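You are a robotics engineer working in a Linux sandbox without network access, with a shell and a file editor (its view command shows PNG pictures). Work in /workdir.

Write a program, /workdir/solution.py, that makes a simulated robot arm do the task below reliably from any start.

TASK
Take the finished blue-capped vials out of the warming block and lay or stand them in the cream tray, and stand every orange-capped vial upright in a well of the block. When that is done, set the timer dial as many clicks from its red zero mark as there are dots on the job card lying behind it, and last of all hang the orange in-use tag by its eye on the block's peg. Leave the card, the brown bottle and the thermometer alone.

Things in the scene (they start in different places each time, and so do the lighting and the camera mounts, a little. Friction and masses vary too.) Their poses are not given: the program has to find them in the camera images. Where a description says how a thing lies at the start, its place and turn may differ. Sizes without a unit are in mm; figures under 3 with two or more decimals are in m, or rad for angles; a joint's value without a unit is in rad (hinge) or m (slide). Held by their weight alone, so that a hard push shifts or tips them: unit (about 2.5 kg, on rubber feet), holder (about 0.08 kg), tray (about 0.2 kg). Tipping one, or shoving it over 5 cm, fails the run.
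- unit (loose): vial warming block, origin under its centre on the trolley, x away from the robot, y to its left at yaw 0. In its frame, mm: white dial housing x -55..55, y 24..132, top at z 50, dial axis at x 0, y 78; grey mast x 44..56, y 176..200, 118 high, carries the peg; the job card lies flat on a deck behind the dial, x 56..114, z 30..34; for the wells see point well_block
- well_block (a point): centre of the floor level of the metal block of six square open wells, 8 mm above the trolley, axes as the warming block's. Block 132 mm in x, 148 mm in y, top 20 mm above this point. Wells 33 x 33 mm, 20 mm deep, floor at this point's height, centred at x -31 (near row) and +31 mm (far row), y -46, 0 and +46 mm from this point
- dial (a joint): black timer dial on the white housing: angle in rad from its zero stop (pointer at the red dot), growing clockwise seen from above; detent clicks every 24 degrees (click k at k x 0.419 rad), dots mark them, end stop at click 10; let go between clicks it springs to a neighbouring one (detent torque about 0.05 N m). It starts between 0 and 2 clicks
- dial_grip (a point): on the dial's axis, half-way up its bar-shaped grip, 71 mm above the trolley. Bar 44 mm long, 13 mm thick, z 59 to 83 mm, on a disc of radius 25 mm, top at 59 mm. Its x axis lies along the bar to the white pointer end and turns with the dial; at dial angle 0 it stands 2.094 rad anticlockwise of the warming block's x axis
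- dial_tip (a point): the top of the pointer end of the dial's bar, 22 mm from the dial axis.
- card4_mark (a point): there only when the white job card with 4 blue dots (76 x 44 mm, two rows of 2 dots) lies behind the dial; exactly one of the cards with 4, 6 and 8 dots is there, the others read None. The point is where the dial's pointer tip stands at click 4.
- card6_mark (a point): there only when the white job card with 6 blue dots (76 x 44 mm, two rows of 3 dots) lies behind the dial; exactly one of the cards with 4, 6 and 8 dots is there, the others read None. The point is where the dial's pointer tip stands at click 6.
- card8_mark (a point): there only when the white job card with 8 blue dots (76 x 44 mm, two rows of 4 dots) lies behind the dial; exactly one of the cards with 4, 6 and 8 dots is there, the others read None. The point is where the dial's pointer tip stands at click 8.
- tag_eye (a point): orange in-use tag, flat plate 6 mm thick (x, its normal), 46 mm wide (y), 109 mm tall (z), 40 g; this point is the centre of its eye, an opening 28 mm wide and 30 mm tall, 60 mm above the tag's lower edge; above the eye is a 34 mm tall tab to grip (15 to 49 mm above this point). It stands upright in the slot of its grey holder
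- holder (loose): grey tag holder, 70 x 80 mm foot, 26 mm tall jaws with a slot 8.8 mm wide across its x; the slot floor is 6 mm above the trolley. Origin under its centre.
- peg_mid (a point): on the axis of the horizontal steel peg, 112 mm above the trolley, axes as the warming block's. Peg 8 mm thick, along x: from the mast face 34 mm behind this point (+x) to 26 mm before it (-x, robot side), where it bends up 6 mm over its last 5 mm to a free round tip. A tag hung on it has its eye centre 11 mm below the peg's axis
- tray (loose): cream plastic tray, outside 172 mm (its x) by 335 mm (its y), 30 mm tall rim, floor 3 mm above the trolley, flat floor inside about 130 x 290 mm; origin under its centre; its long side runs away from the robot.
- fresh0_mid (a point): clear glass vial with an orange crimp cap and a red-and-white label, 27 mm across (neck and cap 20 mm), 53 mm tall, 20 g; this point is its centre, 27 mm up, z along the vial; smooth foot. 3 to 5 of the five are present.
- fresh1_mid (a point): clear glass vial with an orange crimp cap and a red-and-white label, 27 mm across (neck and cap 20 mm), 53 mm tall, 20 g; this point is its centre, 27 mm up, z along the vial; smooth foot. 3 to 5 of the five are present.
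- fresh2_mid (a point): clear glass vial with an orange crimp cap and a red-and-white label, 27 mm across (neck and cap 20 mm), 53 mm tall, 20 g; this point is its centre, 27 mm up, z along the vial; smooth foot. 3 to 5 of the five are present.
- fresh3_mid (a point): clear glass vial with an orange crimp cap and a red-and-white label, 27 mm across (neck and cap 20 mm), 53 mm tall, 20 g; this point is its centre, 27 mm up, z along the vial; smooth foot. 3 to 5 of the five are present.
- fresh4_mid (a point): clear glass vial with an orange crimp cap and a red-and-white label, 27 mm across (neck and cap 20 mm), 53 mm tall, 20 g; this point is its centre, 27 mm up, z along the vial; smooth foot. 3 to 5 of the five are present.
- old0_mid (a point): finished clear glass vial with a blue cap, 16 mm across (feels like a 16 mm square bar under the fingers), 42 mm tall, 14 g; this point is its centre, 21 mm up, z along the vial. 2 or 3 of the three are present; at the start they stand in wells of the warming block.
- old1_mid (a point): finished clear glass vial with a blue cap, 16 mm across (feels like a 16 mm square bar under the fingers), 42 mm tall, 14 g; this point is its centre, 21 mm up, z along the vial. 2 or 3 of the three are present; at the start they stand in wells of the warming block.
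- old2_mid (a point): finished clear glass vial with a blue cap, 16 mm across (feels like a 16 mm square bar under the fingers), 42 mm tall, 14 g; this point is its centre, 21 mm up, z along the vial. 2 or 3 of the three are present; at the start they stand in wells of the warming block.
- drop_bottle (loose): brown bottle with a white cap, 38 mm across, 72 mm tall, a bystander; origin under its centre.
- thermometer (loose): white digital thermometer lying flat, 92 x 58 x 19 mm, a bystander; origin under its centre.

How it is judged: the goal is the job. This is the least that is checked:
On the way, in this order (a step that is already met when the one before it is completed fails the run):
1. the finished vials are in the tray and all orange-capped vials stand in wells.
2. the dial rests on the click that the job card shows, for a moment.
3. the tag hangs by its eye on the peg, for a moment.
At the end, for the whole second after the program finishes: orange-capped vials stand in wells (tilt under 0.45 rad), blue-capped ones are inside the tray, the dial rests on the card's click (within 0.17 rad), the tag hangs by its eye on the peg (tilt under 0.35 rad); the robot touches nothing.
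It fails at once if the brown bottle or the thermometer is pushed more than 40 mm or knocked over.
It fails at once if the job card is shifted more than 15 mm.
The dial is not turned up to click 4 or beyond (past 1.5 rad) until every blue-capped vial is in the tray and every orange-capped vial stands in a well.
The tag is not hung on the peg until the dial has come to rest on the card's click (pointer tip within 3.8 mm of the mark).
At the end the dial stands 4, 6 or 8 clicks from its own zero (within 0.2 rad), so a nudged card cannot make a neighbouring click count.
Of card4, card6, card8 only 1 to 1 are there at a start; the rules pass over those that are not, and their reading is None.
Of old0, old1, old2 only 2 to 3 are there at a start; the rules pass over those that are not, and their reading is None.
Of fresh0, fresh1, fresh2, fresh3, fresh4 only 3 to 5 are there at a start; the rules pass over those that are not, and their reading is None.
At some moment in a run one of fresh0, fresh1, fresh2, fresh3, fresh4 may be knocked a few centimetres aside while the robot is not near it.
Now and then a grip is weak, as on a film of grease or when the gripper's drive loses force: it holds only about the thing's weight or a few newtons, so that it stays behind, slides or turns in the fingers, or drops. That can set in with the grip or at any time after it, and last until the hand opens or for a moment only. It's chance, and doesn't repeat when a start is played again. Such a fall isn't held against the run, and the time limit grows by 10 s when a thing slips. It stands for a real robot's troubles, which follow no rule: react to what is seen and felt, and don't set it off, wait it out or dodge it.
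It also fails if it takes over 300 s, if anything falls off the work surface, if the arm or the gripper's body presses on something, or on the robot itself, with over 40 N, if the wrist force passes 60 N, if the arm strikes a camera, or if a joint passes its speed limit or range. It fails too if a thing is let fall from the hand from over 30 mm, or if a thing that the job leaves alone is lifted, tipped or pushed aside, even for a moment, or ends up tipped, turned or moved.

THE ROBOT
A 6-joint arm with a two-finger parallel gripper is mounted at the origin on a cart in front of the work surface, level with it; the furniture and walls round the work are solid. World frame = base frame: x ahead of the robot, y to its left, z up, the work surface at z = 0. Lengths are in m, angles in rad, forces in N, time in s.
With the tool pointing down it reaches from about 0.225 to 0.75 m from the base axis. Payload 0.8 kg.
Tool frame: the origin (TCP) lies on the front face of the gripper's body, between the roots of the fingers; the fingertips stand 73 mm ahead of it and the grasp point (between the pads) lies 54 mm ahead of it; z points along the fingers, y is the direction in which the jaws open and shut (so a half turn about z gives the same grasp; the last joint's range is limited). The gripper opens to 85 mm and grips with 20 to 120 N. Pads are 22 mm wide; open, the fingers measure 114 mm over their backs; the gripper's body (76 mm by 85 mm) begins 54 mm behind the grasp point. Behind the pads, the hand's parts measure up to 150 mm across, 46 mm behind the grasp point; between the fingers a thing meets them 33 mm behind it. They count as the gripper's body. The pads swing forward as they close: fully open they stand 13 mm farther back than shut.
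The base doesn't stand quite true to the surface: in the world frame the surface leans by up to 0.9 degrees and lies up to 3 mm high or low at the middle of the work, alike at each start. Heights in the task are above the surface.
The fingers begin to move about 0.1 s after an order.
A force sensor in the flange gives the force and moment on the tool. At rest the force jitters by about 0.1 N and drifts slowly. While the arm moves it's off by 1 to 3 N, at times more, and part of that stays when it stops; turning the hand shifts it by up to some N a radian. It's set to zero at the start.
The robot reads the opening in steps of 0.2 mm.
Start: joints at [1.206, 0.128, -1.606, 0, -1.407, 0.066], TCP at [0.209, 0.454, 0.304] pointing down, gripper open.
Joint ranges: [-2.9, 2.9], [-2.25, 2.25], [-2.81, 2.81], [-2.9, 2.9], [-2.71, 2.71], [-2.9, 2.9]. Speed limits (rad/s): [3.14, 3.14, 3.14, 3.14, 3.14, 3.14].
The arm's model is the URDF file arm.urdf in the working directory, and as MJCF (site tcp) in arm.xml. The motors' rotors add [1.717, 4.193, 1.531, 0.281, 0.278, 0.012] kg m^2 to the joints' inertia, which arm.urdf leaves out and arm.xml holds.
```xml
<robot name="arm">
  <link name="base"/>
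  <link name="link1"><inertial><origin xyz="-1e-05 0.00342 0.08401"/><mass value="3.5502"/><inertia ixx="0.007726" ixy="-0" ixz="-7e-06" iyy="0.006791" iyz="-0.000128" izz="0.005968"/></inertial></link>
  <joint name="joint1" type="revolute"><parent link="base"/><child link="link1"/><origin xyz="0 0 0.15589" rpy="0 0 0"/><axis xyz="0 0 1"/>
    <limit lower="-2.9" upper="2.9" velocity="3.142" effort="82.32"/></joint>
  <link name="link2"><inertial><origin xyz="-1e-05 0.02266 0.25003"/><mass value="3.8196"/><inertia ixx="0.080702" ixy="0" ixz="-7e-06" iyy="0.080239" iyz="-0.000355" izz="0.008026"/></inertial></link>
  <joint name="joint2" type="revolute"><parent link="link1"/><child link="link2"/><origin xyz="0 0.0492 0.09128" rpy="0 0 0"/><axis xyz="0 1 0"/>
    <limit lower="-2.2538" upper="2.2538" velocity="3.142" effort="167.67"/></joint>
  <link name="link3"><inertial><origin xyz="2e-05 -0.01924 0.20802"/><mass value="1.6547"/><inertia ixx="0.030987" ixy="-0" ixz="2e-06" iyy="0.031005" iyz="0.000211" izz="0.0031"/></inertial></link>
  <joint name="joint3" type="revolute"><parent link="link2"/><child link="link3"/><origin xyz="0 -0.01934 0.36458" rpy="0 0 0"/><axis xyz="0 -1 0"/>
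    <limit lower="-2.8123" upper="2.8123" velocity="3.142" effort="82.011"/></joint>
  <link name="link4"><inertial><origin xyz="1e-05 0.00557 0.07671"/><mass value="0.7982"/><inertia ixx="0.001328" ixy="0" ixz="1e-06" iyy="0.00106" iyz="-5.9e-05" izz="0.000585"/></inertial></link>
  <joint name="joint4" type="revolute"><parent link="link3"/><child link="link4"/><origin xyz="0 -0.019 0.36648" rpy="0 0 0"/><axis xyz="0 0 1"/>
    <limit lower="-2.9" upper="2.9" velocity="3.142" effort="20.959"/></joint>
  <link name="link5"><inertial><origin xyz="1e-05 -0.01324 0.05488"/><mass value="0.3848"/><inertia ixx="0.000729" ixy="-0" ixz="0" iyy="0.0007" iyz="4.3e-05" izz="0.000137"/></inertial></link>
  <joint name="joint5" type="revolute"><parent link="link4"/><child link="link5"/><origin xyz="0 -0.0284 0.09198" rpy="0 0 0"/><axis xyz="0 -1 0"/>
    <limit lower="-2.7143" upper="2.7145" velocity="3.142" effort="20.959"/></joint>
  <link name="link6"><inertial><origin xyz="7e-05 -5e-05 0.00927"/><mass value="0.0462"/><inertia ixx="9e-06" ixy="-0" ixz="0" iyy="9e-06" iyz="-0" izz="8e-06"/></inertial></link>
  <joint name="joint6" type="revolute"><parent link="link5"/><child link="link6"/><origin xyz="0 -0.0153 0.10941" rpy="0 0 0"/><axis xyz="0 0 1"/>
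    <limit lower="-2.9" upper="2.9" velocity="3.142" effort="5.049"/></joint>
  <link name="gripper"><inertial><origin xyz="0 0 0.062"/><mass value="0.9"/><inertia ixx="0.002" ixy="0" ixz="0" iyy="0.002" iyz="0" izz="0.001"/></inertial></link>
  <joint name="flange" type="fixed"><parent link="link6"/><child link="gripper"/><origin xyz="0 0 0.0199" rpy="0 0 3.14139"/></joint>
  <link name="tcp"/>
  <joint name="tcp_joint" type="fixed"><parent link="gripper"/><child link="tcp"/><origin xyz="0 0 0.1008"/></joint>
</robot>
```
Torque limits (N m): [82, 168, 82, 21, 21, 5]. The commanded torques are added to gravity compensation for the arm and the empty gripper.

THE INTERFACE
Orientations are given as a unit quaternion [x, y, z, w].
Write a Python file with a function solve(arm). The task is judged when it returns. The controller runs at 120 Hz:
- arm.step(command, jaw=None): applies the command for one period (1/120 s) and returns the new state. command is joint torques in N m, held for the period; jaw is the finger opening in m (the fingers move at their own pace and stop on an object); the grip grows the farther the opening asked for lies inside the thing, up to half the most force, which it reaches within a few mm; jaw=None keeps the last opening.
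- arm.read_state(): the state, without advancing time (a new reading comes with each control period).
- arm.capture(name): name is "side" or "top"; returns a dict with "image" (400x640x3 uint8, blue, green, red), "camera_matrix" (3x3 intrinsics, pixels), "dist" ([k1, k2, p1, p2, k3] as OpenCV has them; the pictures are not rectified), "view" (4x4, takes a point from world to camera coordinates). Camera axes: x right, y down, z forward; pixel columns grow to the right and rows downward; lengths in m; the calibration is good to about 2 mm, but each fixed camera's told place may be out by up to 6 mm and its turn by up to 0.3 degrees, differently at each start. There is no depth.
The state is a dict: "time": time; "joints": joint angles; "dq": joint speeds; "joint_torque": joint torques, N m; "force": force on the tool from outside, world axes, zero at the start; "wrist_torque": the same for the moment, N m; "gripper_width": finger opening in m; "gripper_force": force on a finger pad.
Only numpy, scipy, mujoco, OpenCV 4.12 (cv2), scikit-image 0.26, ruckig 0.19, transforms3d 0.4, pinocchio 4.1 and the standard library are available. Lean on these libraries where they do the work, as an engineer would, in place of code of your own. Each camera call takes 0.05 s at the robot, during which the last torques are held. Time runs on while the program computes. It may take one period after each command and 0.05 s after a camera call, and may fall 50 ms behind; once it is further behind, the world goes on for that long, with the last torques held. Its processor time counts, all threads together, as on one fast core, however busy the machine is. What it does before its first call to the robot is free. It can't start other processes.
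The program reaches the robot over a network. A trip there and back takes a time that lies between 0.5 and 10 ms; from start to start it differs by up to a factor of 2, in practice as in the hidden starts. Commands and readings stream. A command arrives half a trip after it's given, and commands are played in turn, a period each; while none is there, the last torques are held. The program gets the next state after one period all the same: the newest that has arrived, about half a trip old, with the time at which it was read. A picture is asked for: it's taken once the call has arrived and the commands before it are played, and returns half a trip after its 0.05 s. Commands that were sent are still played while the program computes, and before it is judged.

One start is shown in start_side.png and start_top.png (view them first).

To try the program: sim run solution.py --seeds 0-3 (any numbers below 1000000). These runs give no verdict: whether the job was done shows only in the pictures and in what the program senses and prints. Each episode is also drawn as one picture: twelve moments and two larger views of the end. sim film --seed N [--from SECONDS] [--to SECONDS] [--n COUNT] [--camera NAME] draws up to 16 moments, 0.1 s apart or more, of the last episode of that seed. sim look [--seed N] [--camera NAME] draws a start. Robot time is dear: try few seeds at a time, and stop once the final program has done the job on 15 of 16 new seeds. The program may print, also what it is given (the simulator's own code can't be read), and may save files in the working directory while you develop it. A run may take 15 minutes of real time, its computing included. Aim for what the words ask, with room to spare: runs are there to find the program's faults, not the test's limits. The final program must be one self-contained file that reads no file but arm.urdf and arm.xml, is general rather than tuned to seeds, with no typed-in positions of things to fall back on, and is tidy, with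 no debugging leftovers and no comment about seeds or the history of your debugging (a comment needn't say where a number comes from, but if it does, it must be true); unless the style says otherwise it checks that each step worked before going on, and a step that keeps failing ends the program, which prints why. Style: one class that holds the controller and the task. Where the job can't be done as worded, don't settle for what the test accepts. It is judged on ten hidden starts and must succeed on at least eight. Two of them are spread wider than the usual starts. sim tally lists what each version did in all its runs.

View /workdir/start_side.png

View /workdir/start_top.png

```bash
cd /workdir; ls -la; cat arm.xml; sim --help; nproc; python -V
```

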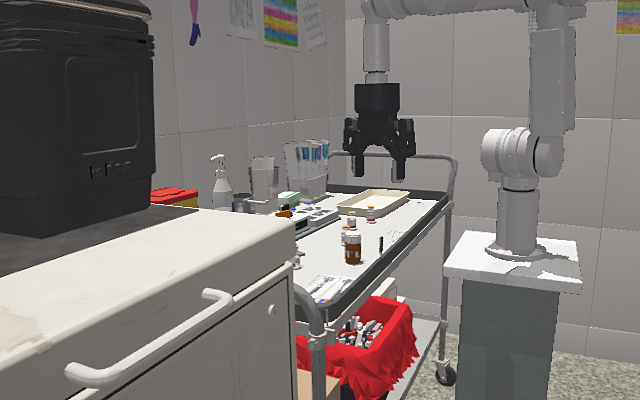

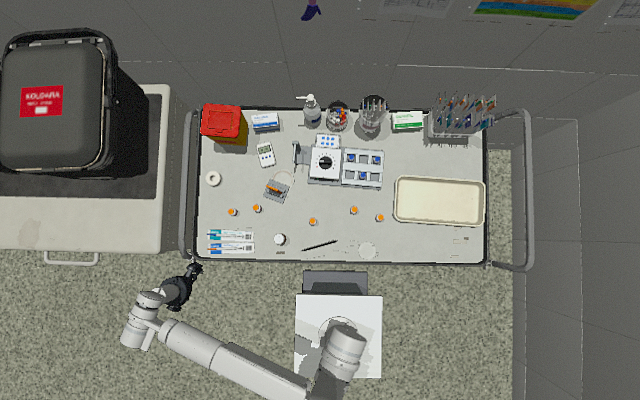

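```text
total 808
drwxr-xr-x  3 agent agent   4096 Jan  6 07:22 .
drwxr-xr-x 23 root  root    4096 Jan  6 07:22 ..
-rw-r--r--  1 agent agent   3029 Jan  1  1970 arm.urdf
-rw-r--r--  1 agent agent   2066 Jan  1  1970 arm.xml
drwxr-xr-x  2 agent agent   4096 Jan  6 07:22 pics
-rw-r--r--  1 agent agent 328792 Jan  1  1970 start_side.png
-rw-r--r--  1 agent agent 471461 Jan  1  1970 start_top.png
<mujoco model="arm">
  <compiler angle="radian" eulerseq="XYZ"/>
  <worldbody>
    <body name="link1" pos="0 0 0.15589" euler="0 0 0">
      <joint name="joint1" axis="0 0 1" range="-2.9 2.9" armature="1.72"/>
      <inertial pos="-1e-05 0.00342 0.08401" mass="3.5502" fullinertia="0.007726 0.006791 0.005968 -0 -7e-06 -0.000128"/>
      <body name="link2" pos="0 0.0492 0.09128" euler="0 0 0">
        <joint name="joint2" axis="0 1 0" range="-2.2538 2.2538" armature="4.19"/>
        <inertial pos="-1e-05 0.02266 0.25003" mass="3.8196" fullinertia="0.080702 0.080239 0.008026 0 -7e-06 -0.000355"/>
        <body name="link3" pos="0 -0.01934 0.36458" euler="0 0 0">
          <joint name="joint3" axis="0 -1 0" range="-2.8123 2.8123" armature="1.53"/>
          <inertial pos="2e-05 -0.01924 0.20802" mass="1.6547" fullinertia="0.030987 0.031005 0.0031 -0 2e-06 0.000211"/>
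          <body name="link4" pos="0 -0.019 0.36648" euler="0 0 0">
            <joint name="joint4" axis="0 0 1" range="-2.9 2.9" armature="0.281"/>
            <inertial pos="1e-05 0.00557 0.07671" mass="0.7982" fullinertia="0.001328 0.00106 0.000585 0 1e-06 -5.9e-05"/>
            <body name="link5" pos="0 -0.0284 0.09198" euler="0 0 0">
              <joint name="joint5" axis="0 -1 0" range="-2.7143 2.7145" armature="0.278"/>
              <inertial pos="1e-05 -0.01324 0.05488" mass="0.3848" fullinertia="0.000729 0.0007 0.000137 -0 0 4.3e-05"/>
              <body name="link6" pos="0 -0.0153 0.10941" euler="0 0 0">
                <joint name="joint6" axis="0 0 1" range="-2.9 2.9" armature="0.0121"/>
                <inertial pos="7e-05 -5e-05 0.00927" mass="0.0462" fullinertia="9e-06 9e-06 8e-06 -0 0 -0"/>
                <body name="gripper" pos="0 0 0.0199" euler="0 0 3.14139">
                  <inertial pos="0 0 0.062" mass="0.9" diaginertia="0.002 0.002 0.001"/>
                  <site name="tcp" pos="0 0 0.1008"/>
                </body>
              </body>
            </body>
          </body>
        </body>
      </body>
    </body>
  </worldbody>
</mujoco>usage: sim [-h] {run,look,film,tally} ...

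positional arguments:
  {run,look,film,tally}

options:
  -h, --help            show this help message and exit
4
Python 3.13.15
```

```bash
cd /workdir; for c in run look film tally; do sim $c --help; done; ls pics; sim look --seed 1; ls pics; python -c "
import cv2
im=cv2.imread('start_top.png');cv2.imwrite('/tmp/a.png',cv2.resize(im[85:275,185:505],None,fx=5,fy=5,interpolation=cv2.INTER_CUBIC))
im=cv2.imread('start_side.png');cv2.imwrite('/tmp/b.png',cv2.resize(im[130:320,200:470],None,fx=5,fy=5,interpolation=cv2.INTER_CUBIC))"
```

View /tmp/a.png

View /tmp/b.png

```text
usage: sim run [-h] [--seeds SEEDS] [--film] program

positional arguments:
  program

options:
  -h, --help     show this help message and exit
  --seeds SEEDS
  --film
usage: sim look [-h] [--seed SEED] [--camera CAMERA]

options:
  -h, --help       show this help message and exit
  --seed SEED
  --camera CAMERA
usage: sim film [-h] [--seed SEED] [--from START] [--to STOP] [--n N]
                [--camera CAMERA]

options:
  -h, --help       show this help message and exit
  --seed SEED
  --from START
  --to STOP
  --n N
  --camera CAMERA
usage: sim tally [-h] [program]

positional arguments:
  program

options:
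  -h, --help  show this help message and exit
picture: /workdir/pics/look_1.png
look_1.png
```

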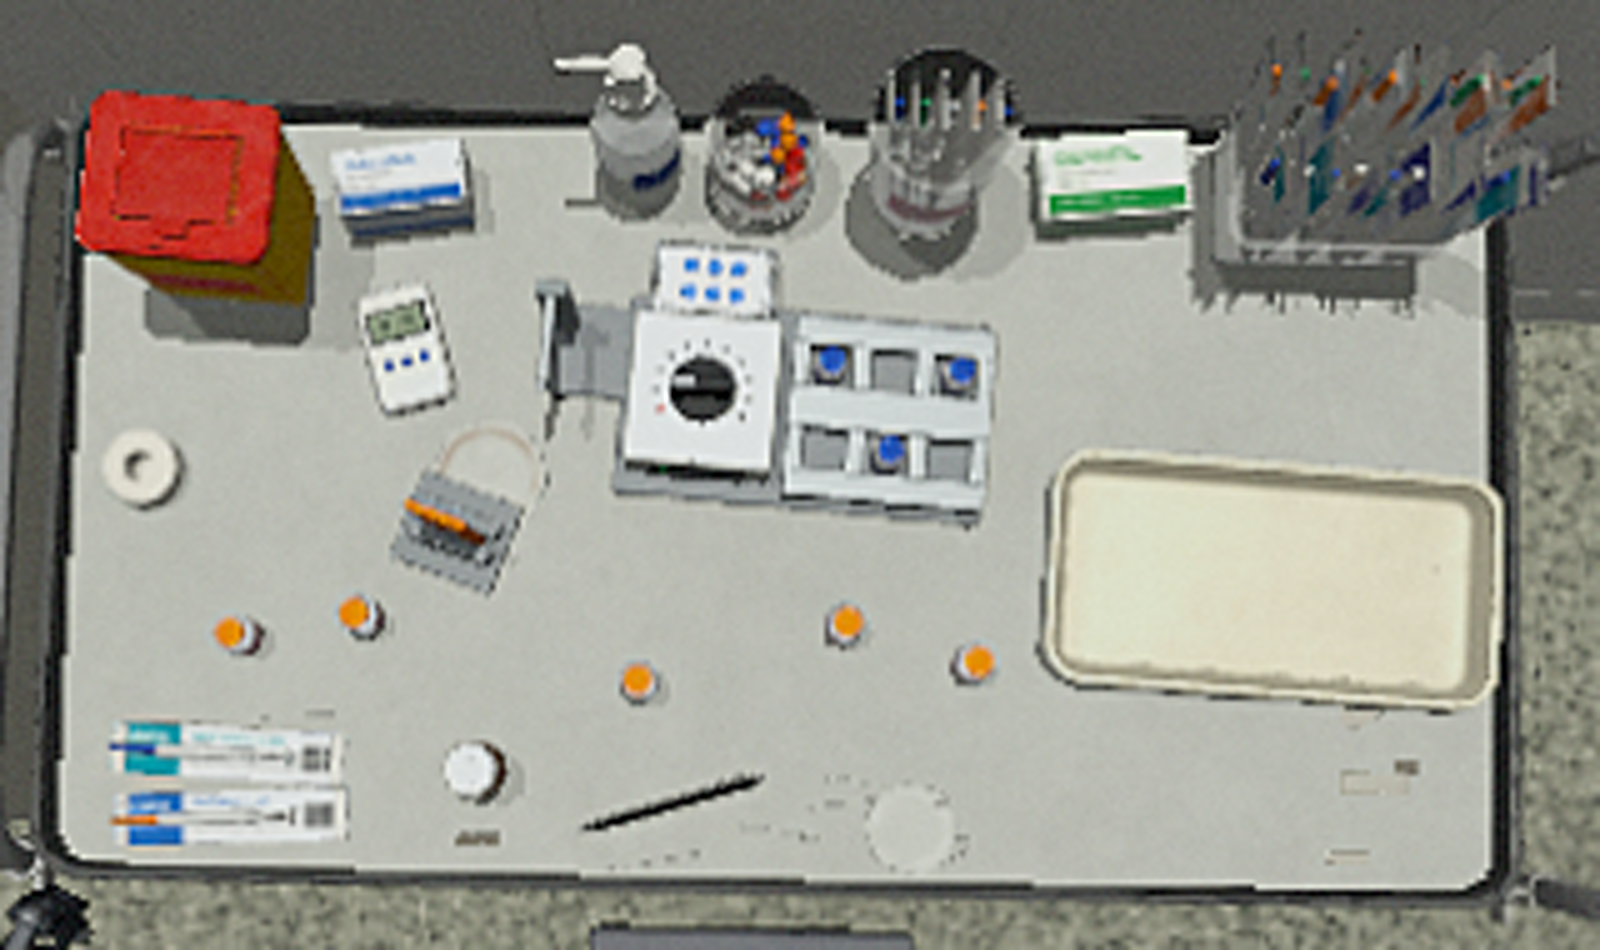

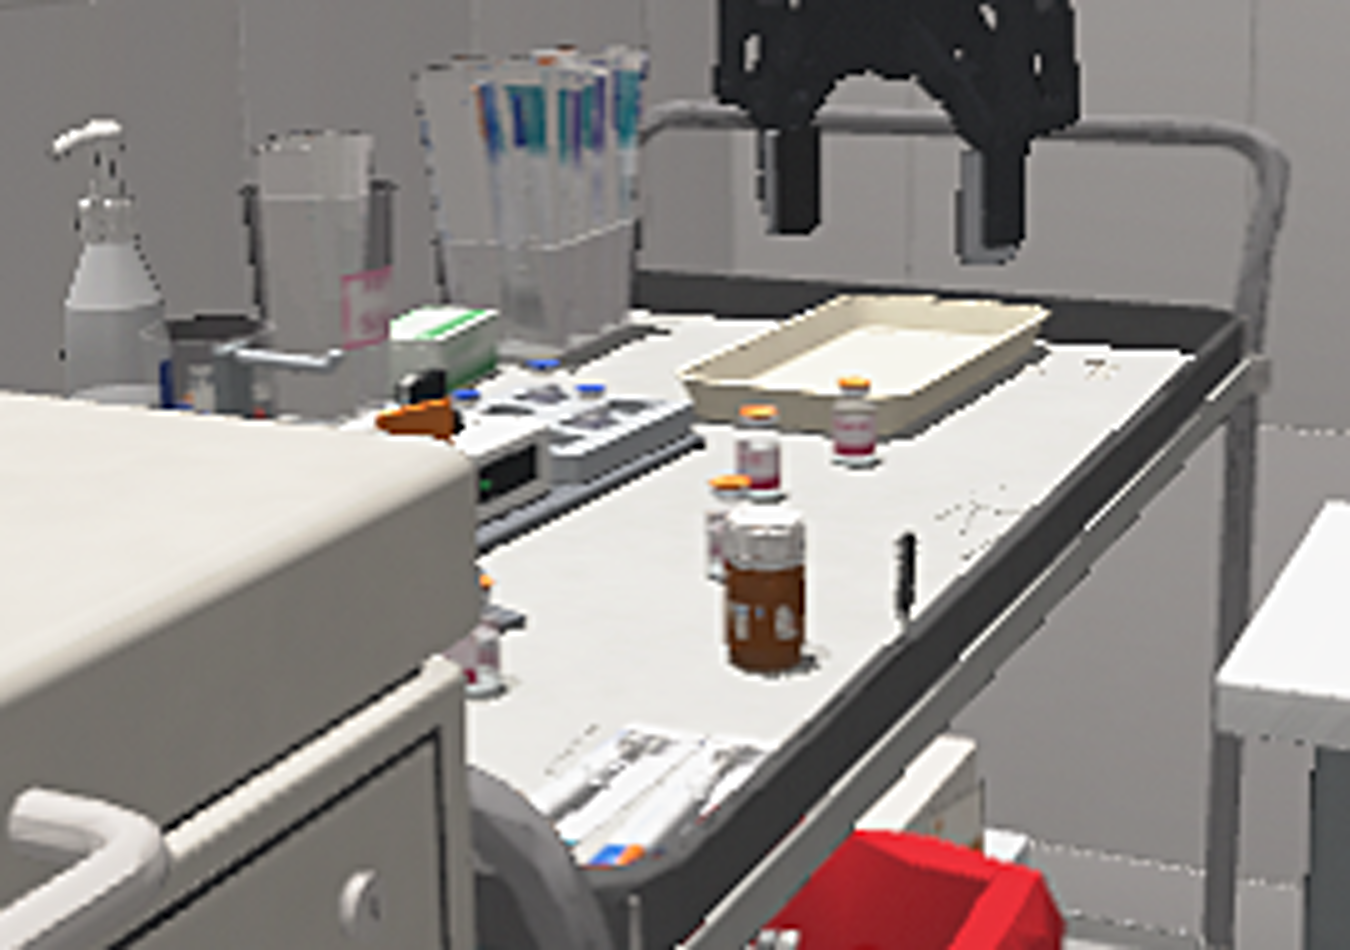

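```bash
cd /workdir; for s in $(seq 0 23); do sim look --seed $s --camera top >/dev/null; done; ls pics; python -c "
import cv2;print(cv2.imread('pics/look_1.png').shape)"
```

View /workdir/pics/look_1.png

```text
look_1.png
look_10.png
look_11.png
look_12.png
look_13.png
look_14.png
look_15.png
look_16.png
look_17.png
look_18.png
look_19.png
look_2.png
look_20.png
look_21.png
look_22.png
look_23.png
look_24.png
look_25.png
look_3.png
look_4.png
look_5.png
look_6.png
look_7.png
look_8.png
look_9.png
(400, 640, 3)
```

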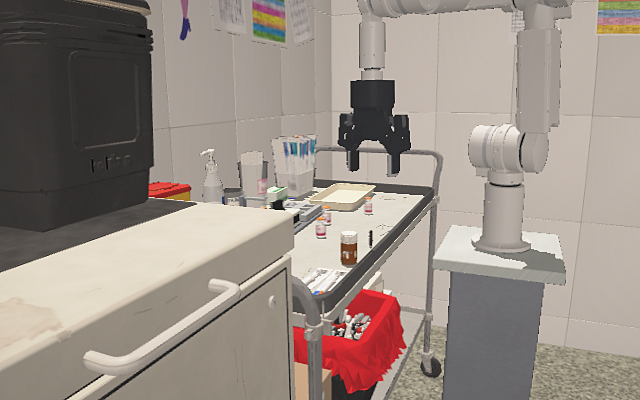

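```bash
cd /workdir; python -c "
import cv2,numpy as np
for k in range(2):
  ims=[cv2.resize(cv2.imread(f'pics/look_{i+2+12*k}.png')[70:290,170:520],None,fx=1.9,fy=1.9,interpolation=cv2.INTER_CUBIC) for i in range(12)]
  cv2.imwrite(f'/tmp/m{k}.png',np.vstack([np.hstack(ims[i*3:i*3+3]) for i in range(4)]))"
```

View /tmp/m0.png

View /tmp/m1.png

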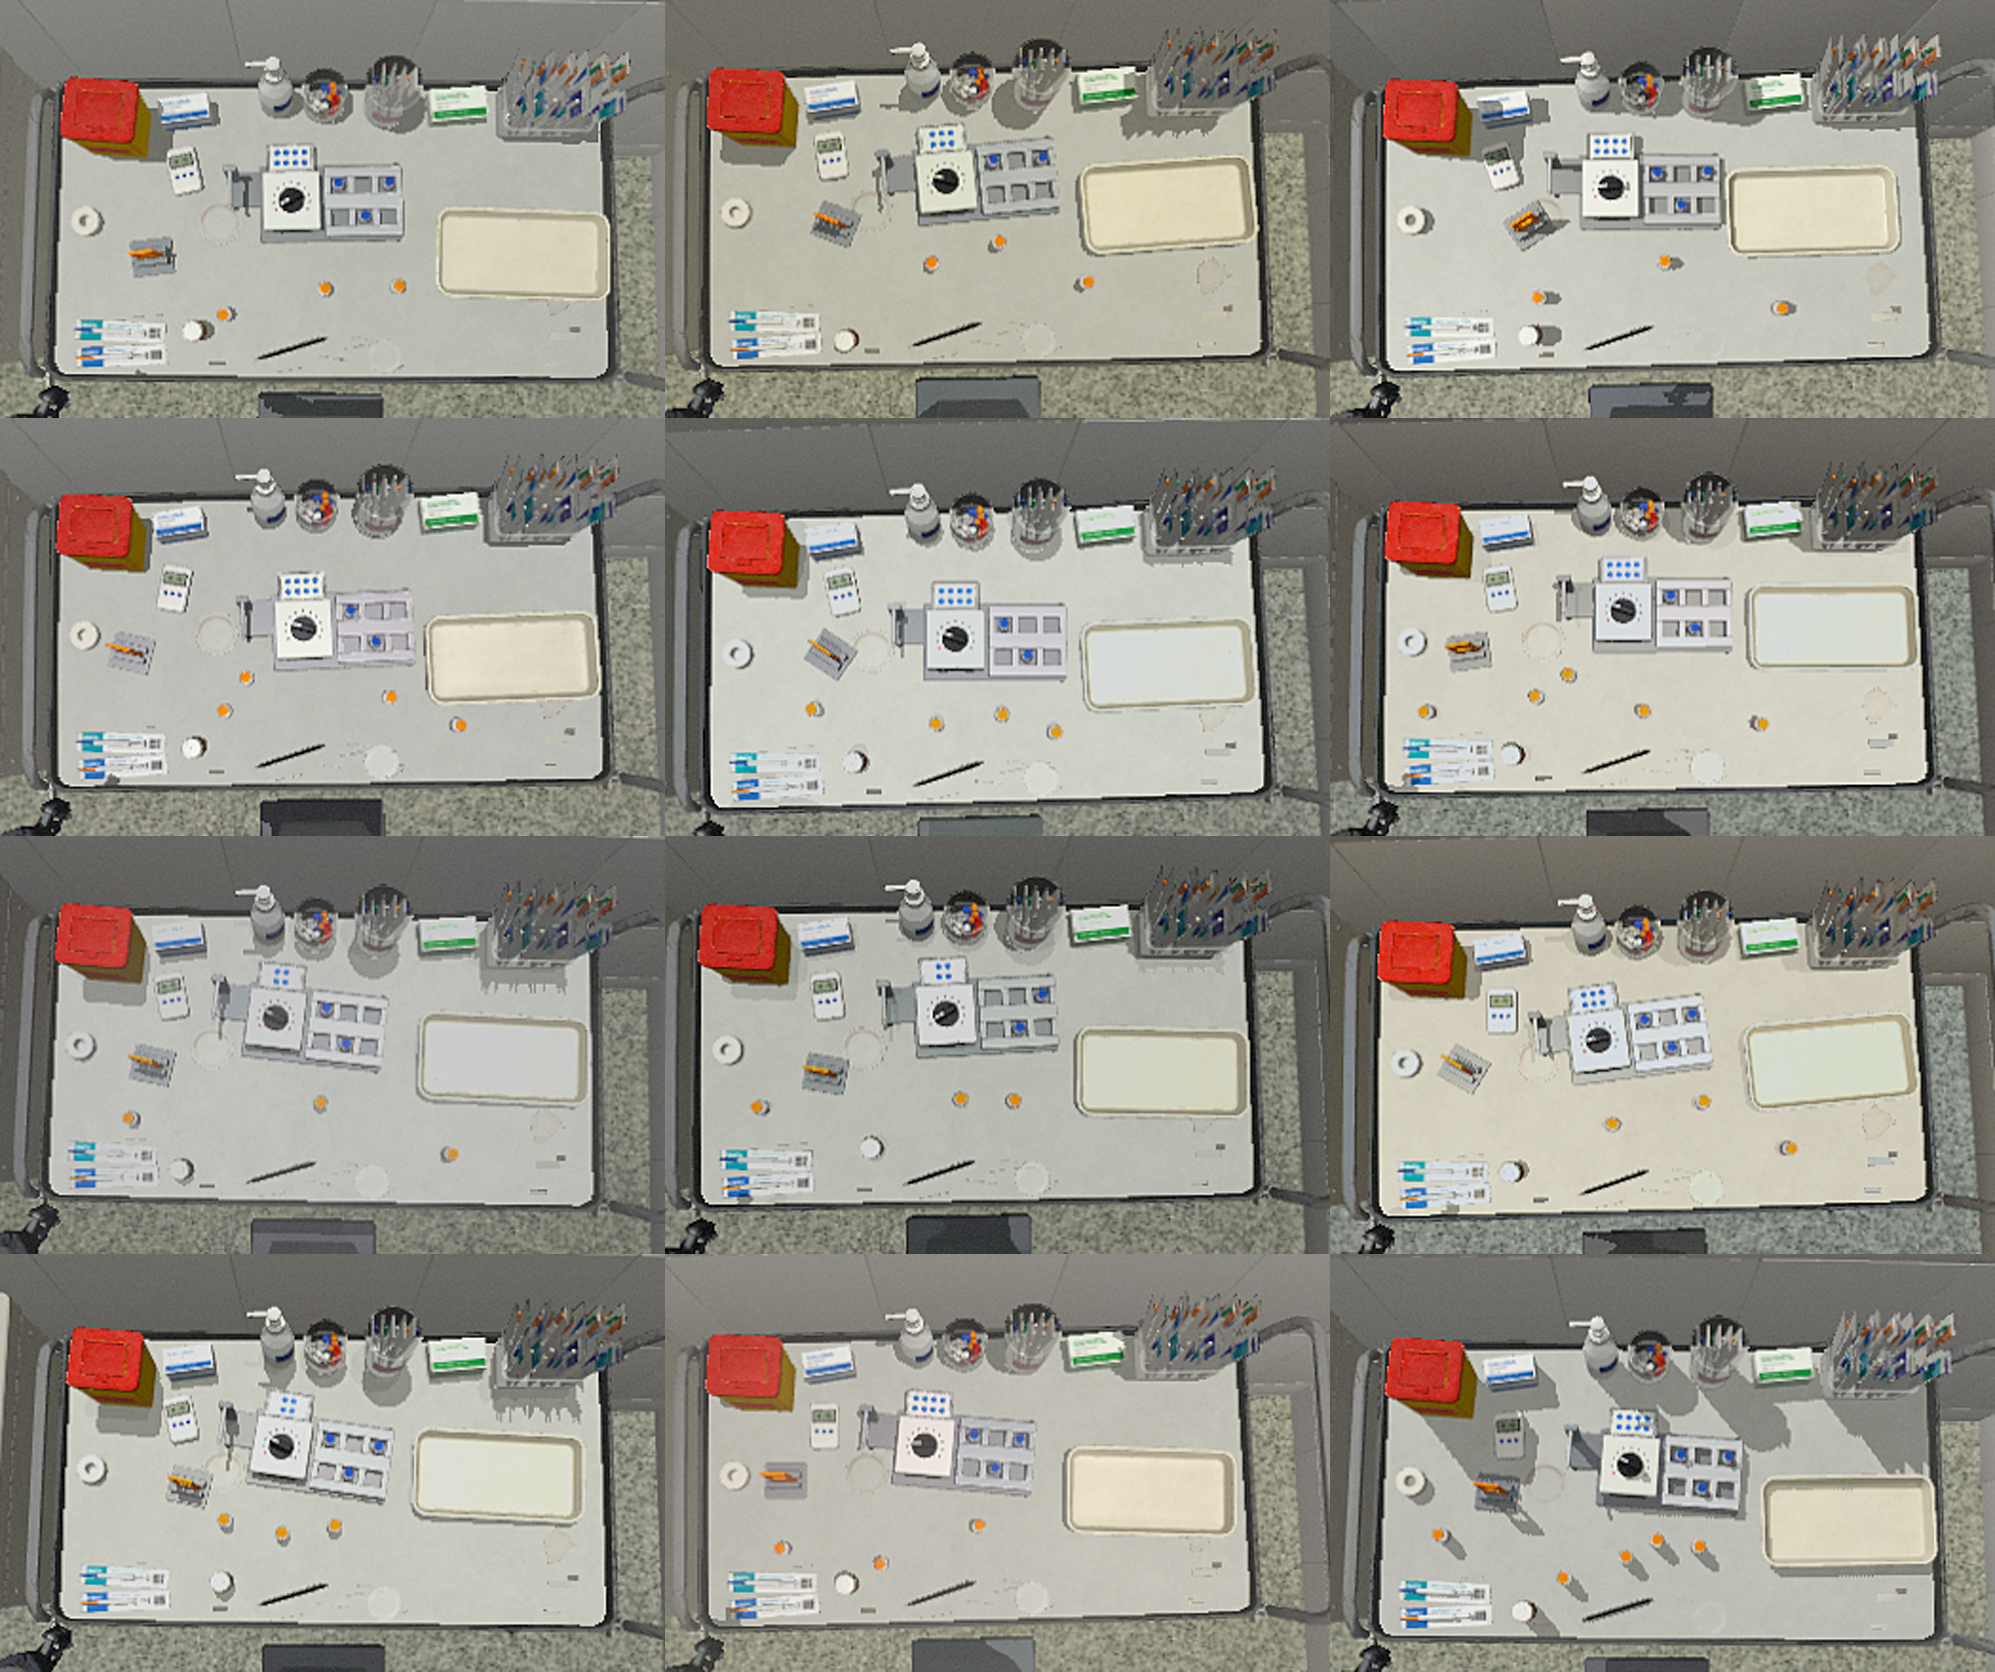

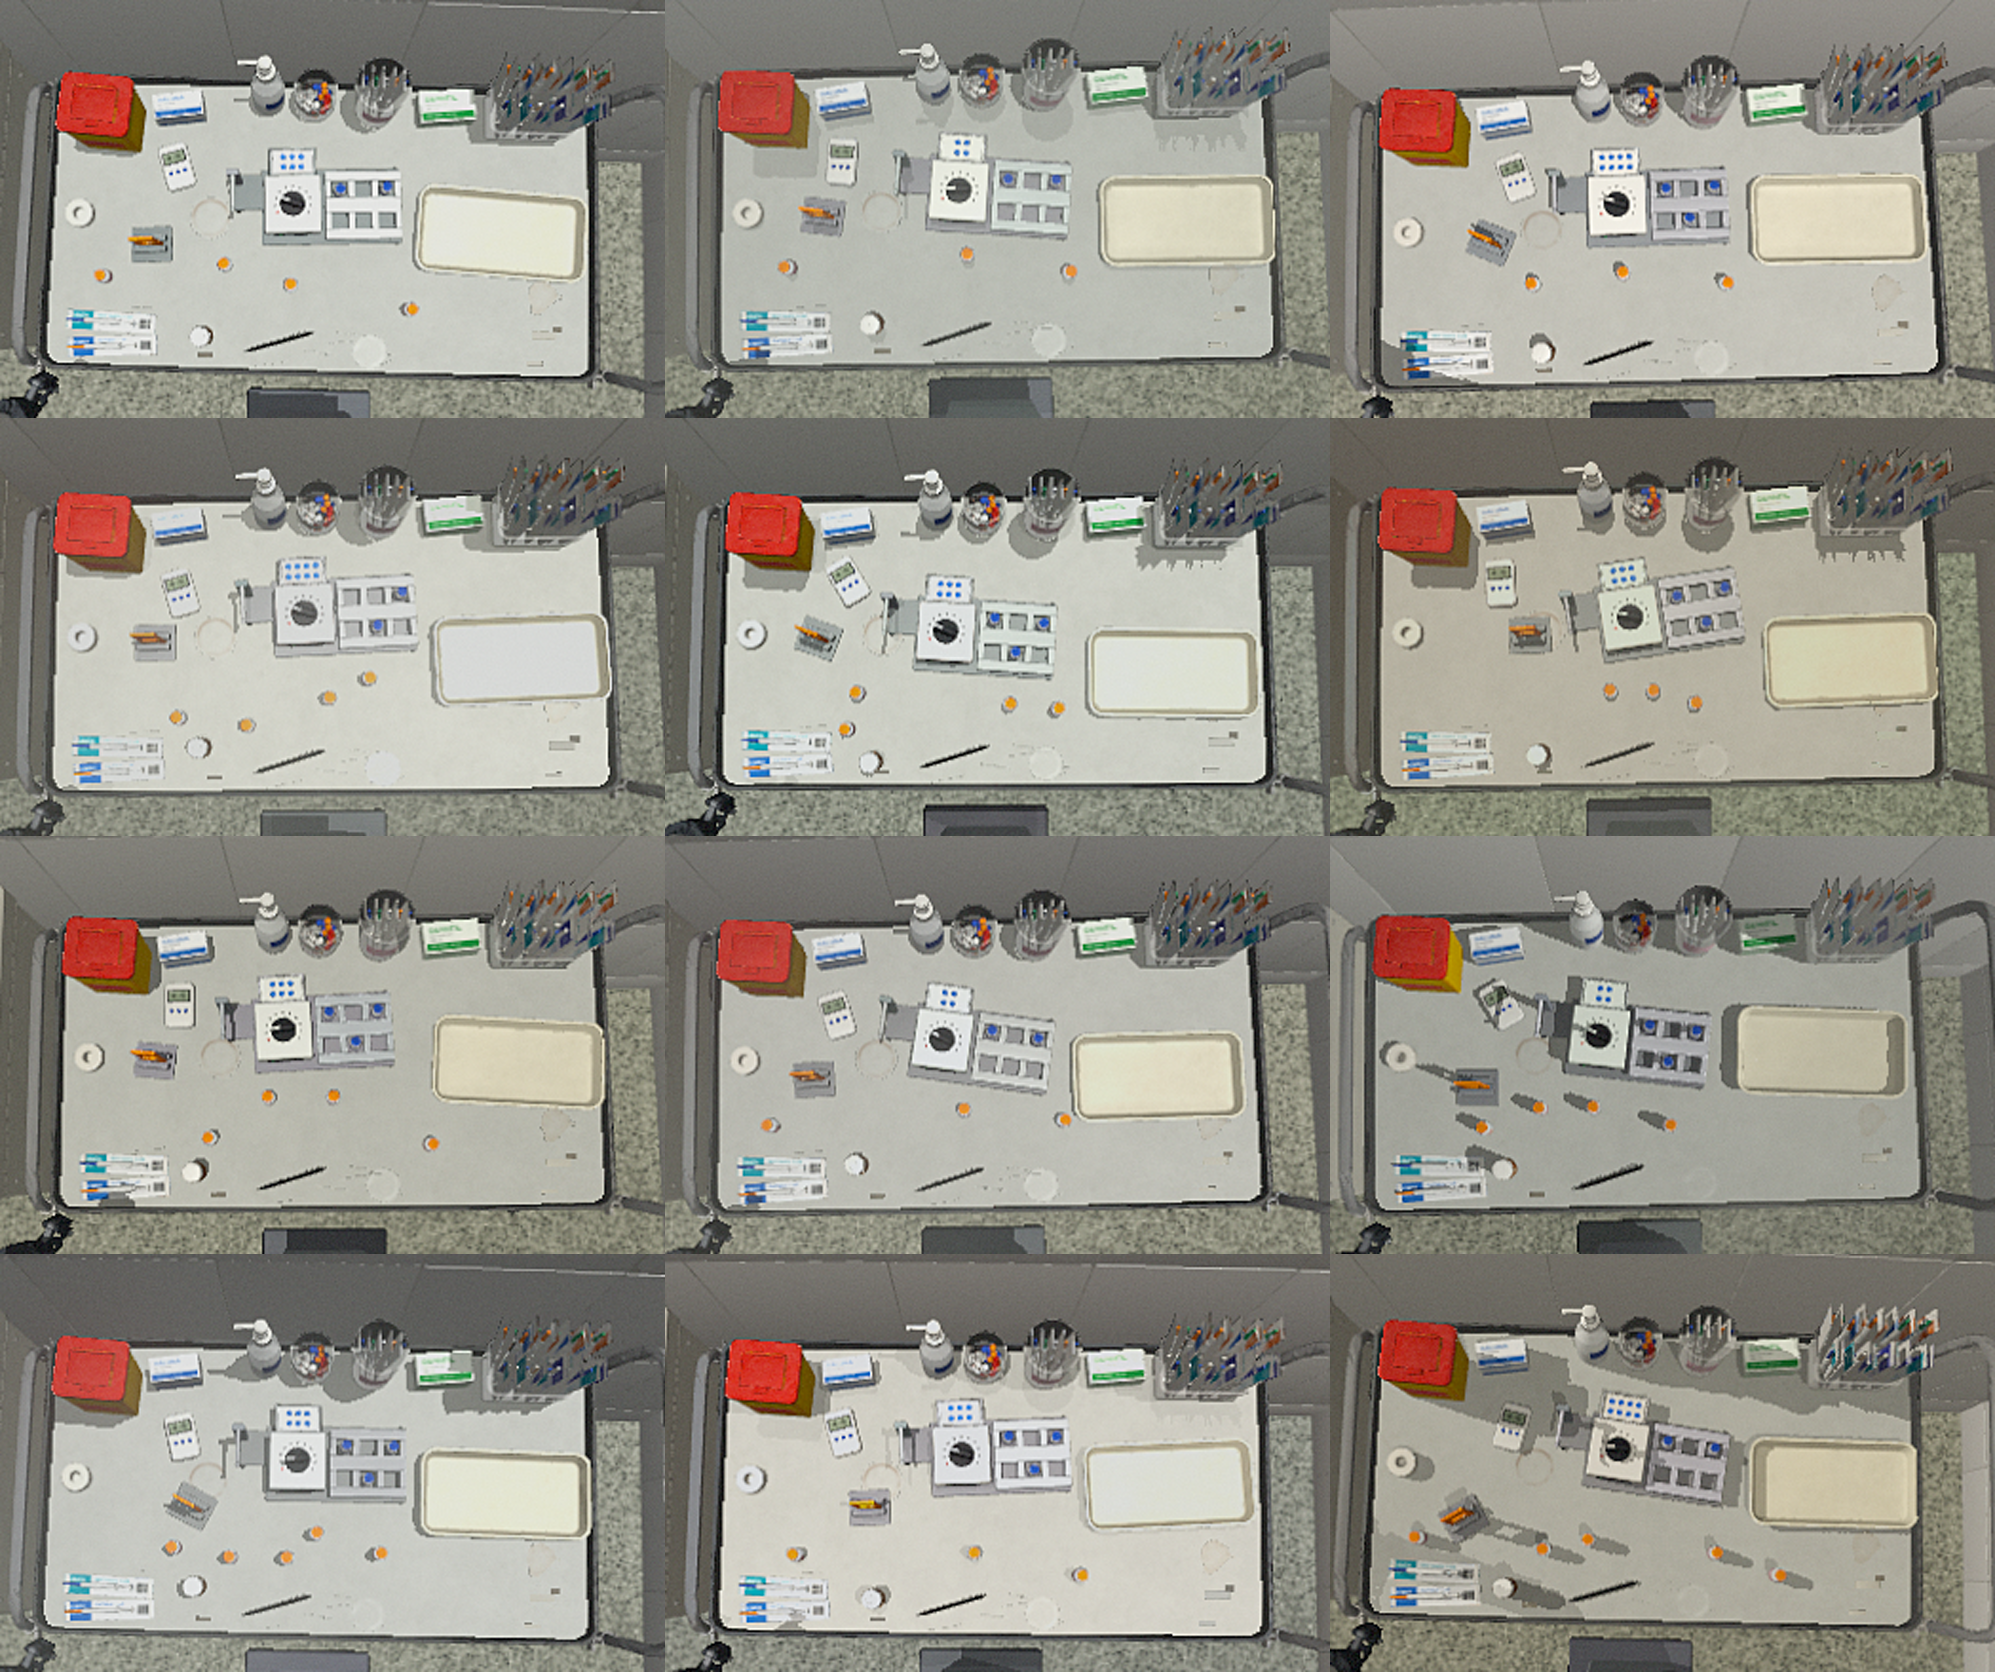

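```bash
mkdir -p /workdir/dev; cd /workdir; cat > dev/e1.py <<'E'
import numpy as np, mujoco, pickle
def solve(arm):
    m=mujoco.MjModel.from_xml_path('arm.xml'); m.opt.gravity[:]=0; d=mujoco.MjData(m)
    caps={n:arm.capture(n) for n in('top','side')}
    s=arm.read_state(); print(s); q0=np.array(s['joints']); log=[]
    for n in caps: print({k:v for k,v in caps[n].items() if k!='image'})
    A=np.array([-.25,-.08,.1,.3,.3,.6]); M=np.zeros((6,6)); w=22.
    for i in range(720):
        t=i/120; f=np.pi*(1 if t<4 else 2)
        on=t<5
        qr=q0+A*(1-np.cos(f*t))/2*on; vr=A*f*np.sin(f*t)/2*on; ar=A*f*f*np.cos(f*t)/2*on
        d.qpos[:]=s['joints']; d.qvel[:]=vr; mujoco.mj_forward(m,d); mujoco.mj_fullM(m,M,d.qM) if hasattr(d,'qM') else mujoco.mj_fullM(m,d,M)
        tau=M@(ar+w*w*(qr-s['joints'])+1.6*w*(vr-s['dq']))+d.qfrc_bias
        s=arm.step(tau,0.0 if 1<t<3 else 0.085 if t<4 else 0.04); log.append((qr,vr,tau,s))
    pickle.dump((caps,log),open('dev/e1.pkl','wb'))
E
python -c "import mujoco;print(mujoco.__version__, mujoco.mj_fullM.__doc__)"; time sim run dev/e1.py --seeds 0; ls dev
```

```text
3.10.0 mj_fullM(m: mujoco._structs.MjModel, d: mujoco._structs.MjData, dst: typing.Annotated[numpy.typing.NDArray[numpy.float64], "[m, n]", "flags.writeable", "flags.c_contiguous"]) -> None

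Convert sparse inertia matrix into full (i.e. dense) matrix.

seed 0: stopped at 0.10 s: the program stopped with an error, or used up its computing time (0.1 s)
  peaks (forces smoothed over 0.04 s; joint_speed as a share of its limit): {'wrist_N': 0.01, 'joint_speed': 0.0}
  printed:
    Traceback (most recent call last):
      File "/workdir/dev/e1.py", line 12, in solve
        d.qpos[:]=s['joints']; d.qvel[:]=vr; mujoco.mj_forward(m,d); mujoco.mj_fullM(m,M,d.qM) if hasattr(d,'qM') else mujoco.mj_fullM(m,d,M)
                                                                     ~~~~~~~~~~~~~~~^^^^^^^^^^
    TypeError: mj_fullM(): incompatible function arguments. The following argument types are supported:
        1. (m: mujoco._structs.MjModel, d: mujoco._structs.MjData, dst: typing.Annotated[numpy.typing.NDArray[numpy.float64], "[m, n]", "flags.writeable", "flags.c_contiguous"]) -> None
    
    Invoked with: <mujoco._structs.MjModel object at 0x7f485438f530>, array([[0., 0., 0., 0., 0., 0.],
           [0., 0., 0., 0., 0., 0.],
           [0., 0., 0., 0., 0., 0.],
           [0., 0., 0., 0., 0., 0.],
           [0., 0., 0., 0., 0., 0.],
           [0., 0., 0., 0., 0., 0.]]), array([ 2.41644889e+00,  5.44073387e+00, -7.22234080e-02,  2.13738266e+00,
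           -5.18072315e-01,  8.22400255e-03,  3.20605013e-01, -2.56781329e-02,
            2.49741604e-02,  9.72191691e-02,  3.15458235e-01, -1.41627169e-03,
            5.23179180e-02,  1.95671241e-02,  6.52075837e-03,  1.31080003e-02,
           -2.48279225e-07,  1.64794514e-04, -5.33878076e-07, -2.22647576e-07,
           -1.00638251e-03])
    {'time': 0.1, 'joints': array([ 1.20569229e+00,  1.28616688e-01, -1.60730384e+00,  1.30102481e-04,
           -1.40698544e+00,  6.59041108e-02]), 'dq': array([-0.00022775,  0.00027456, -0.0002399 ,  0.0006656 ,  0.00056818,
            0.00018687]), 'joint_torque': array([  0.12560884, -15.64222819,  12.65022209,  -0.47741756,
            -0.01622288,   0.02488755]), 'force': array([ 0.00156725, -0.13578681,  0.06457893]), 'wrist_torque': array([-0.0038137 , -0.00077601,  0.00605535]), 'gripper_force': 0.0, 'gripper_width': 0.085376}
    {'camera_matrix': array([[382.18276123,   0.        , 326.3790042 ],
           [  0.        , 382.18276123, 201.92420361],
           [  0.        ,   0.        ,   1.        ]]), 'dist': array([-0.05676231,  0.        ,  0.        ,  0.        ,  0.        ]), 'view': array([[ 2.66063268e-03, -9.99996085e-01,  8.66888164e-04,
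             6.64196890e-02],
           [-9.95013754e-01, -2.73380585e-03, -9.97003282e-02,
             5.16949844e-01],
           [ 9.97023077e-02, -5.97299694e-04, -9.95017132e-01,
             1.35620938e+00],
           [ 0.00000000e+00,  0.00000000e+00,  0.00000000e+00,
             1.00000000e+00]])}
    {'camera_matrix': array([[470.66963321,   0.        , 321.93197074],
           [  0.        , 470.66963321, 201.52731481],
           [  0.        ,   0.        ,   1.        ]]), 'dist': array([-0.0947425,  0.       ,  0.       ,  0.       ,  0.       ]), 'view': array([[-0.91166476, -0.41025041, -0.0237059 ,  0.46642082],
           [-0.06045981,  0.19096756, -0.97973262,  0.11021109],
           [ 0.40646277, -0.89175444, -0.19890206,  1.19036732],
           [ 0.        ,  0.        ,  0.        ,  1.        ]])}
1 run
e1.py

real	0m2.111s
user	0m0.047s
sys	0m0.004s
```

```bash
cd /workdir; sed -i "s/mujoco.mj_fullM(m,M,d.qM) if hasattr(d,'qM') else //; /print(/d" dev/e1.py; sed -i "s/^    A=np/    s=arm.read_state(); q0=np.array(s['joints']); log=[]\n    A=np/" dev/e1.py; time sim run dev/e1.py --seeds 0; python -c "import matplotlib" ; cat > /tmp/p.py <<'E'
import pickle,numpy as np
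np.set_printoptions(precision=4,suppress=True,linewidth=200)
caps,log=pickle.load(open('dev/e1.pkl','rb'))
for i in range(0,720,15):
    qr,vr,tau,s=log[i]; print(i,round(s['time'],4),(qr-s['joints'])*1e3,tau.round(2),s['force'].round(1),round(s['gripper_width'],4),round(s['gripper_force'],1))
print(np.std([l[3]['joints'] for l in log[-50:]],0),np.std([l[3]['dq'] for l in log[-50:]],0))
E
python /tmp/p.py
```

```text
seed 0: ran (7.4 s)
  peaks (forces smoothed over 0.04 s; joint_speed as a share of its limit): {'wrist_N': 2.88, 'joint_speed': 0.56}
seed 0 drawn, picture: /workdir/pics/film_2_0.png
1 run
0 0.1083 [ 0.0107  0.0004  0.003  -0.0091 -0.0132  0.0057] [-2.78 -2.31  1.31  0.32  0.47  0.04] [-0.3  0.1  0.1] 0.0854 0.0
15 0.2333 [ 0.252  -0.3072  0.405   0.761   0.3107  7.0291] [-4.01 -4.59  2.64  0.68  0.82  0.14] [-1.5 -0.2 -1. ] 0.085 0.0
30 0.3583 [ 1.127  -0.0671  0.0848 -0.0304 -0.5605 10.3854] [-3.33 -4.1   2.28  0.59  0.72  0.16] [-0.2  1.8  1.1] 0.085 0.0
45 0.4833 [ 1.7606  0.1448 -0.1889 -0.6892 -1.2655 12.4473] [-2.51 -3.42  1.9   0.5   0.58  0.17] [ 2.8 -1.2  1.7] 0.085 0.0
60 0.6083 [ 1.9561  0.2364 -0.2984 -0.8686 -1.4638 14.0084] [-1.45 -2.53  1.39  0.38  0.41  0.16] [ 2.5 -1.4  2.2] 0.085 0.0
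75 0.7333 [ 1.6637  0.1455 -0.2098 -0.5587 -1.1459 14.9465] [-0.43 -1.41  0.84  0.25  0.21  0.14] [ 4.2 -4.4  2.6] 0.085 0.0
90 0.8583 [ 0.99   -0.0778  0.0604  0.1951 -0.3604 15.1018] [ 0.64 -0.66  0.32  0.13  0.03  0.11] [ 7.8 -6.8  3.1] 0.085 0.0
105 0.9833 [-0.0172 -0.3774  0.4691  1.2676  0.775  14.4451] [ 1.33 -0.13 -0.01  0.02 -0.11  0.07] [ 7.  -6.4  2.5] 0.085 0.0
120 1.1083 [-1.199  -0.7554  0.9399  2.5081  2.0652 13.0887] [ 1.66  0.12 -0.14 -0.03 -0.19  0.03] [ 7.8 -6.3  3.1] 0.085 0.0
135 1.2333 [-0.3929  0.1662 -0.1891 -0.3357  0.0596 -2.4828] [ 4.2   5.27 -3.06 -0.72 -0.92 -0.14] [ 8.3 -5.5  3.6] 0.0826 0.0
150 1.3583 [-1.1601  0.0118  0.0003  0.1095  0.6992 -9.8896] [ 3.35  4.04 -2.38 -0.61 -0.76 -0.16] [ 7.4 -2.   2.3] 0.0659 0.0
165 1.4833 [ -1.7944  -0.2031   0.2615   0.7763   1.3621 -12.3102] [ 2.43  3.28 -1.92 -0.53 -0.61 -0.16] [ 7.  -2.6  4. ] 0.0473 0.0
180 1.6083 [ -1.9503  -0.2567   0.312    0.9186   1.491  -13.941 ] [ 1.46  2.1  -1.24 -0.42 -0.42 -0.16] [4.8 0.4 3.6] 0.0278 0.0
195 1.7333 [ -1.6661  -0.1417   0.1638   0.558    1.0986 -14.9752] [ 0.4   1.49 -0.79 -0.29 -0.24 -0.14] [4.4 0.5 1.3] 0.0081 0.0
210 1.8583 [ -0.962    0.0919  -0.1331  -0.2528   0.2717 -15.2291] [-0.62  0.76 -0.4  -0.15 -0.05 -0.11] [ 2.5 -1.4  0.2] 0.0 0.0
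225 1.9833 [  0.0537   0.4341  -0.5532  -1.3733  -0.9069 -14.6257] [-1.33  0.13 -0.06 -0.05  0.07 -0.07] [ 0.3 -0.3 -0.1] 0.0 0.0
240 2.1083 [  1.2338   0.8174  -1.0386  -2.6237  -2.1811 -13.2465] [-1.64  0.08  0.02  0.02  0.15 -0.03] [-0.5  0.5 -0.5] 0.0 0.0
255 2.2333 [ 0.3769 -0.2112  0.2523  0.4121  0.0863  2.3267] [-4.11 -5.21  2.91  0.73  0.87  0.14] [-0.7  0.4 -0.2] 0.0 0.0
270 2.3583 [ 1.1243 -0.0689  0.0995 -0.0025 -0.5611  9.8522] [-3.34 -4.21  2.39  0.6   0.71  0.16] [-0.2  0.1 -0.4] 0.0 0.0
285 2.4833 [ 1.7607  0.1653 -0.1863 -0.6947 -1.2476 12.3928] [-2.5  -3.35  1.89  0.51  0.59  0.17] [ 1.5 -1.3  0.5] 0.0 0.0
300 2.6083 [ 1.944   0.2276 -0.2776 -0.8667 -1.4662 14.0726] [-1.48 -2.57  1.42  0.39  0.41  0.16] [ 3.8 -2.5  1.4] 0.0 0.0
315 2.7333 [ 1.678   0.1492 -0.2021 -0.5559 -1.1555 15.0686] [-0.34 -1.64  0.89  0.25  0.22  0.14] [ 7.1 -2.   0.4] 0.0 0.0
330 2.8583 [ 0.9787 -0.0647  0.0666  0.1967 -0.3752 15.2445] [ 0.64 -0.59  0.36  0.13  0.03  0.11] [ 6.9 -5.4  3.7] 0.0 0.0
345 2.9833 [-0.045  -0.3847  0.4686  1.2825  0.7721 14.619 ] [ 1.32 -0.28  0.06  0.03 -0.11  0.07] [ 7.6 -6.8  3.9] 0.0 0.0
360 3.1083 [-1.2058 -0.756   0.9432  2.5105  2.0513 13.2368] [ 1.6   0.28 -0.24 -0.04 -0.19  0.03] [ 8.2 -5.8  3.2] 0.0 0.0
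375 3.2333 [-0.4031  0.1602 -0.1764 -0.3315  0.0338 -2.3287] [ 4.22  5.2  -2.98 -0.73 -0.93 -0.14] [ 8.9 -6.4  3.4] 0.0035 0.0
390 3.3583 [-1.1545  0.0095  0.0012  0.1222  0.7005 -9.8665] [ 3.4   4.   -2.3  -0.61 -0.77 -0.16] [ 7.4 -6.3  3. ] 0.0221 0.0
405 3.4833 [ -1.7833  -0.1921   0.2549   0.7844   1.3817 -12.4334] [ 2.48  3.12 -1.85 -0.53 -0.6  -0.17] [ 6.5 -1.6  2.5] 0.0407 0.0
420 3.6083 [ -1.9741  -0.2408   0.3076   0.9063   1.5016 -14.0888] [ 1.49  2.14 -1.29 -0.42 -0.43 -0.16] [ 4.5 -0.8 -0.5] 0.0592 0.0
435 3.7333 [ -1.6742  -0.1254   0.1792   0.5553   1.1035 -15.0547] [ 0.34  1.46 -0.75 -0.29 -0.23 -0.14] [ 2.8 -0.8  1.6] 0.0767 0.0
450 3.8583 [ -0.9572   0.1018  -0.1414  -0.2279   0.263  -15.1644] [-0.56  0.73 -0.37 -0.14 -0.05 -0.11] [ 1.8 -0.   0.3] 0.085 0.0
465 3.9833 [  0.0597   0.4357  -0.5631  -1.3793  -0.9037 -14.4582] [-1.29  0.3  -0.13 -0.05  0.08 -0.07] [-0.6  0.4  0.8] 0.085 0.0
480 4.1083 [  1.261    0.8296  -1.0333  -2.7534  -2.3019 -13.2841] [-10.    -6.79   3.95   1.02   1.56   0.09] [-0.6 -0.  -0.3] 0.085 0.0
495 4.2333 [ 3.8208  0.8654 -1.0918 -3.3948 -3.9752  2.433 ] [-9.6  -9.73  5.35  1.4   1.83  0.3 ] [-0.6 -2.5 -0. ] 0.0815 0.0
510 4.3583 [ 5.2818  1.2788 -1.6141 -4.3735 -5.1875 14.1249] [-1.68 -3.19  1.6   0.41  0.46  0.25] [ 3.5 -1.8  0.1] 0.0646 0.0
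525 4.4833 [ 3.1521  0.6714 -0.8551 -1.8943 -2.6342 21.3295] [ 6.44  4.14 -2.52 -0.53 -1.    0.1 ] [ 7.8 -3.3  3. ] 0.046 0.0
540 4.6083 [-1.496  -0.8127  1.0066  3.0899  2.6041 21.7771] [10.01  7.52 -4.48 -1.01 -1.73 -0.07] [ 8.9 -6.2  4.9] 0.0399 0.0
555 4.7333 [-3.9014 -0.9455  1.2152  3.5294  4.1929 -0.624 ] [ 9.66  9.36 -5.51 -1.47 -1.96 -0.3 ] [ 9.9 -5.7  6.5] 0.0399 0.0
570 4.8583 [ -5.2749  -1.3339   1.6929   4.5353   5.3233 -14.1342] [ 1.45  1.96 -1.2  -0.57 -0.52 -0.26] [ 5.9 -3.2  1.5] 0.0399 0.0
585 4.9833 [ -3.1166  -0.5997   0.7665   1.9142   2.5551 -21.6257] [-6.42 -4.14  2.37  0.43  0.88 -0.1 ] [ 2.5 -0.7  1. ] 0.0399 0.0
600 5.1083 [  1.4608   0.8642  -1.1498  -3.0206  -2.6302 -21.406 ] [ 1.34  2.44 -1.4  -0.33 -0.38 -0.09] [-1.4  0.7 -1. ] 0.0399 0.0
615 5.2333 [  1.1279   0.7642  -0.9624  -2.4135  -2.0436 -11.2565] [ 1.05  2.22 -1.18 -0.3  -0.31 -0.06] [ 0.  -0.1  0.5] 0.0399 0.0
630 5.3583 [ 1.105   0.7623 -0.9592 -2.4067 -1.97   -9.9307] [ 1.16  2.2  -1.25 -0.29 -0.3  -0.06] [-0.1  0.3  0.4] 0.0399 0.0
645 5.4833 [ 1.1054  0.7645 -0.9616 -2.4098 -1.9746 -9.8195] [ 1.16  2.17 -1.23 -0.3  -0.32 -0.06] [-0.   0.3  0.2] 0.0399 0.0
660 5.6083 [ 1.1026  0.761  -0.9597 -2.4074 -1.9712 -9.8189] [ 1.18  2.09 -1.17 -0.3  -0.32 -0.06] [0.  0.3 0.3] 0.0399 0.0
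675 5.7333 [ 1.1046  0.7608 -0.9605 -2.4064 -1.971  -9.8189] [ 1.17  2.25 -1.22 -0.31 -0.32 -0.06] [0.  0.2 0.5] 0.0399 0.0
690 5.8583 [ 1.1038  0.7626 -0.9642 -2.4126 -1.9725 -9.8202] [ 1.18  2.14 -1.23 -0.29 -0.32 -0.06] [0.  0.3 0.2] 0.0399 0.0
705 5.9833 [ 1.1056  0.7637 -0.9619 -2.4115 -1.9696 -9.8191] [ 1.11  2.09 -1.2  -0.3  -0.31 -0.06] [-0.3  0.2  0.2] 0.0399 0.0
[0. 0. 0. 0. 0. 0.] [0.0004 0.0004 0.0004 0.0004 0.0004 0.0004]

real	0m14.143s
user	0m0.042s
sys	0m0.004s
Traceback (most recent call last):
  File "<string>", line 1, in <module>
    import matplotlib
ModuleNotFoundError: No module named 'matplotlib'
```

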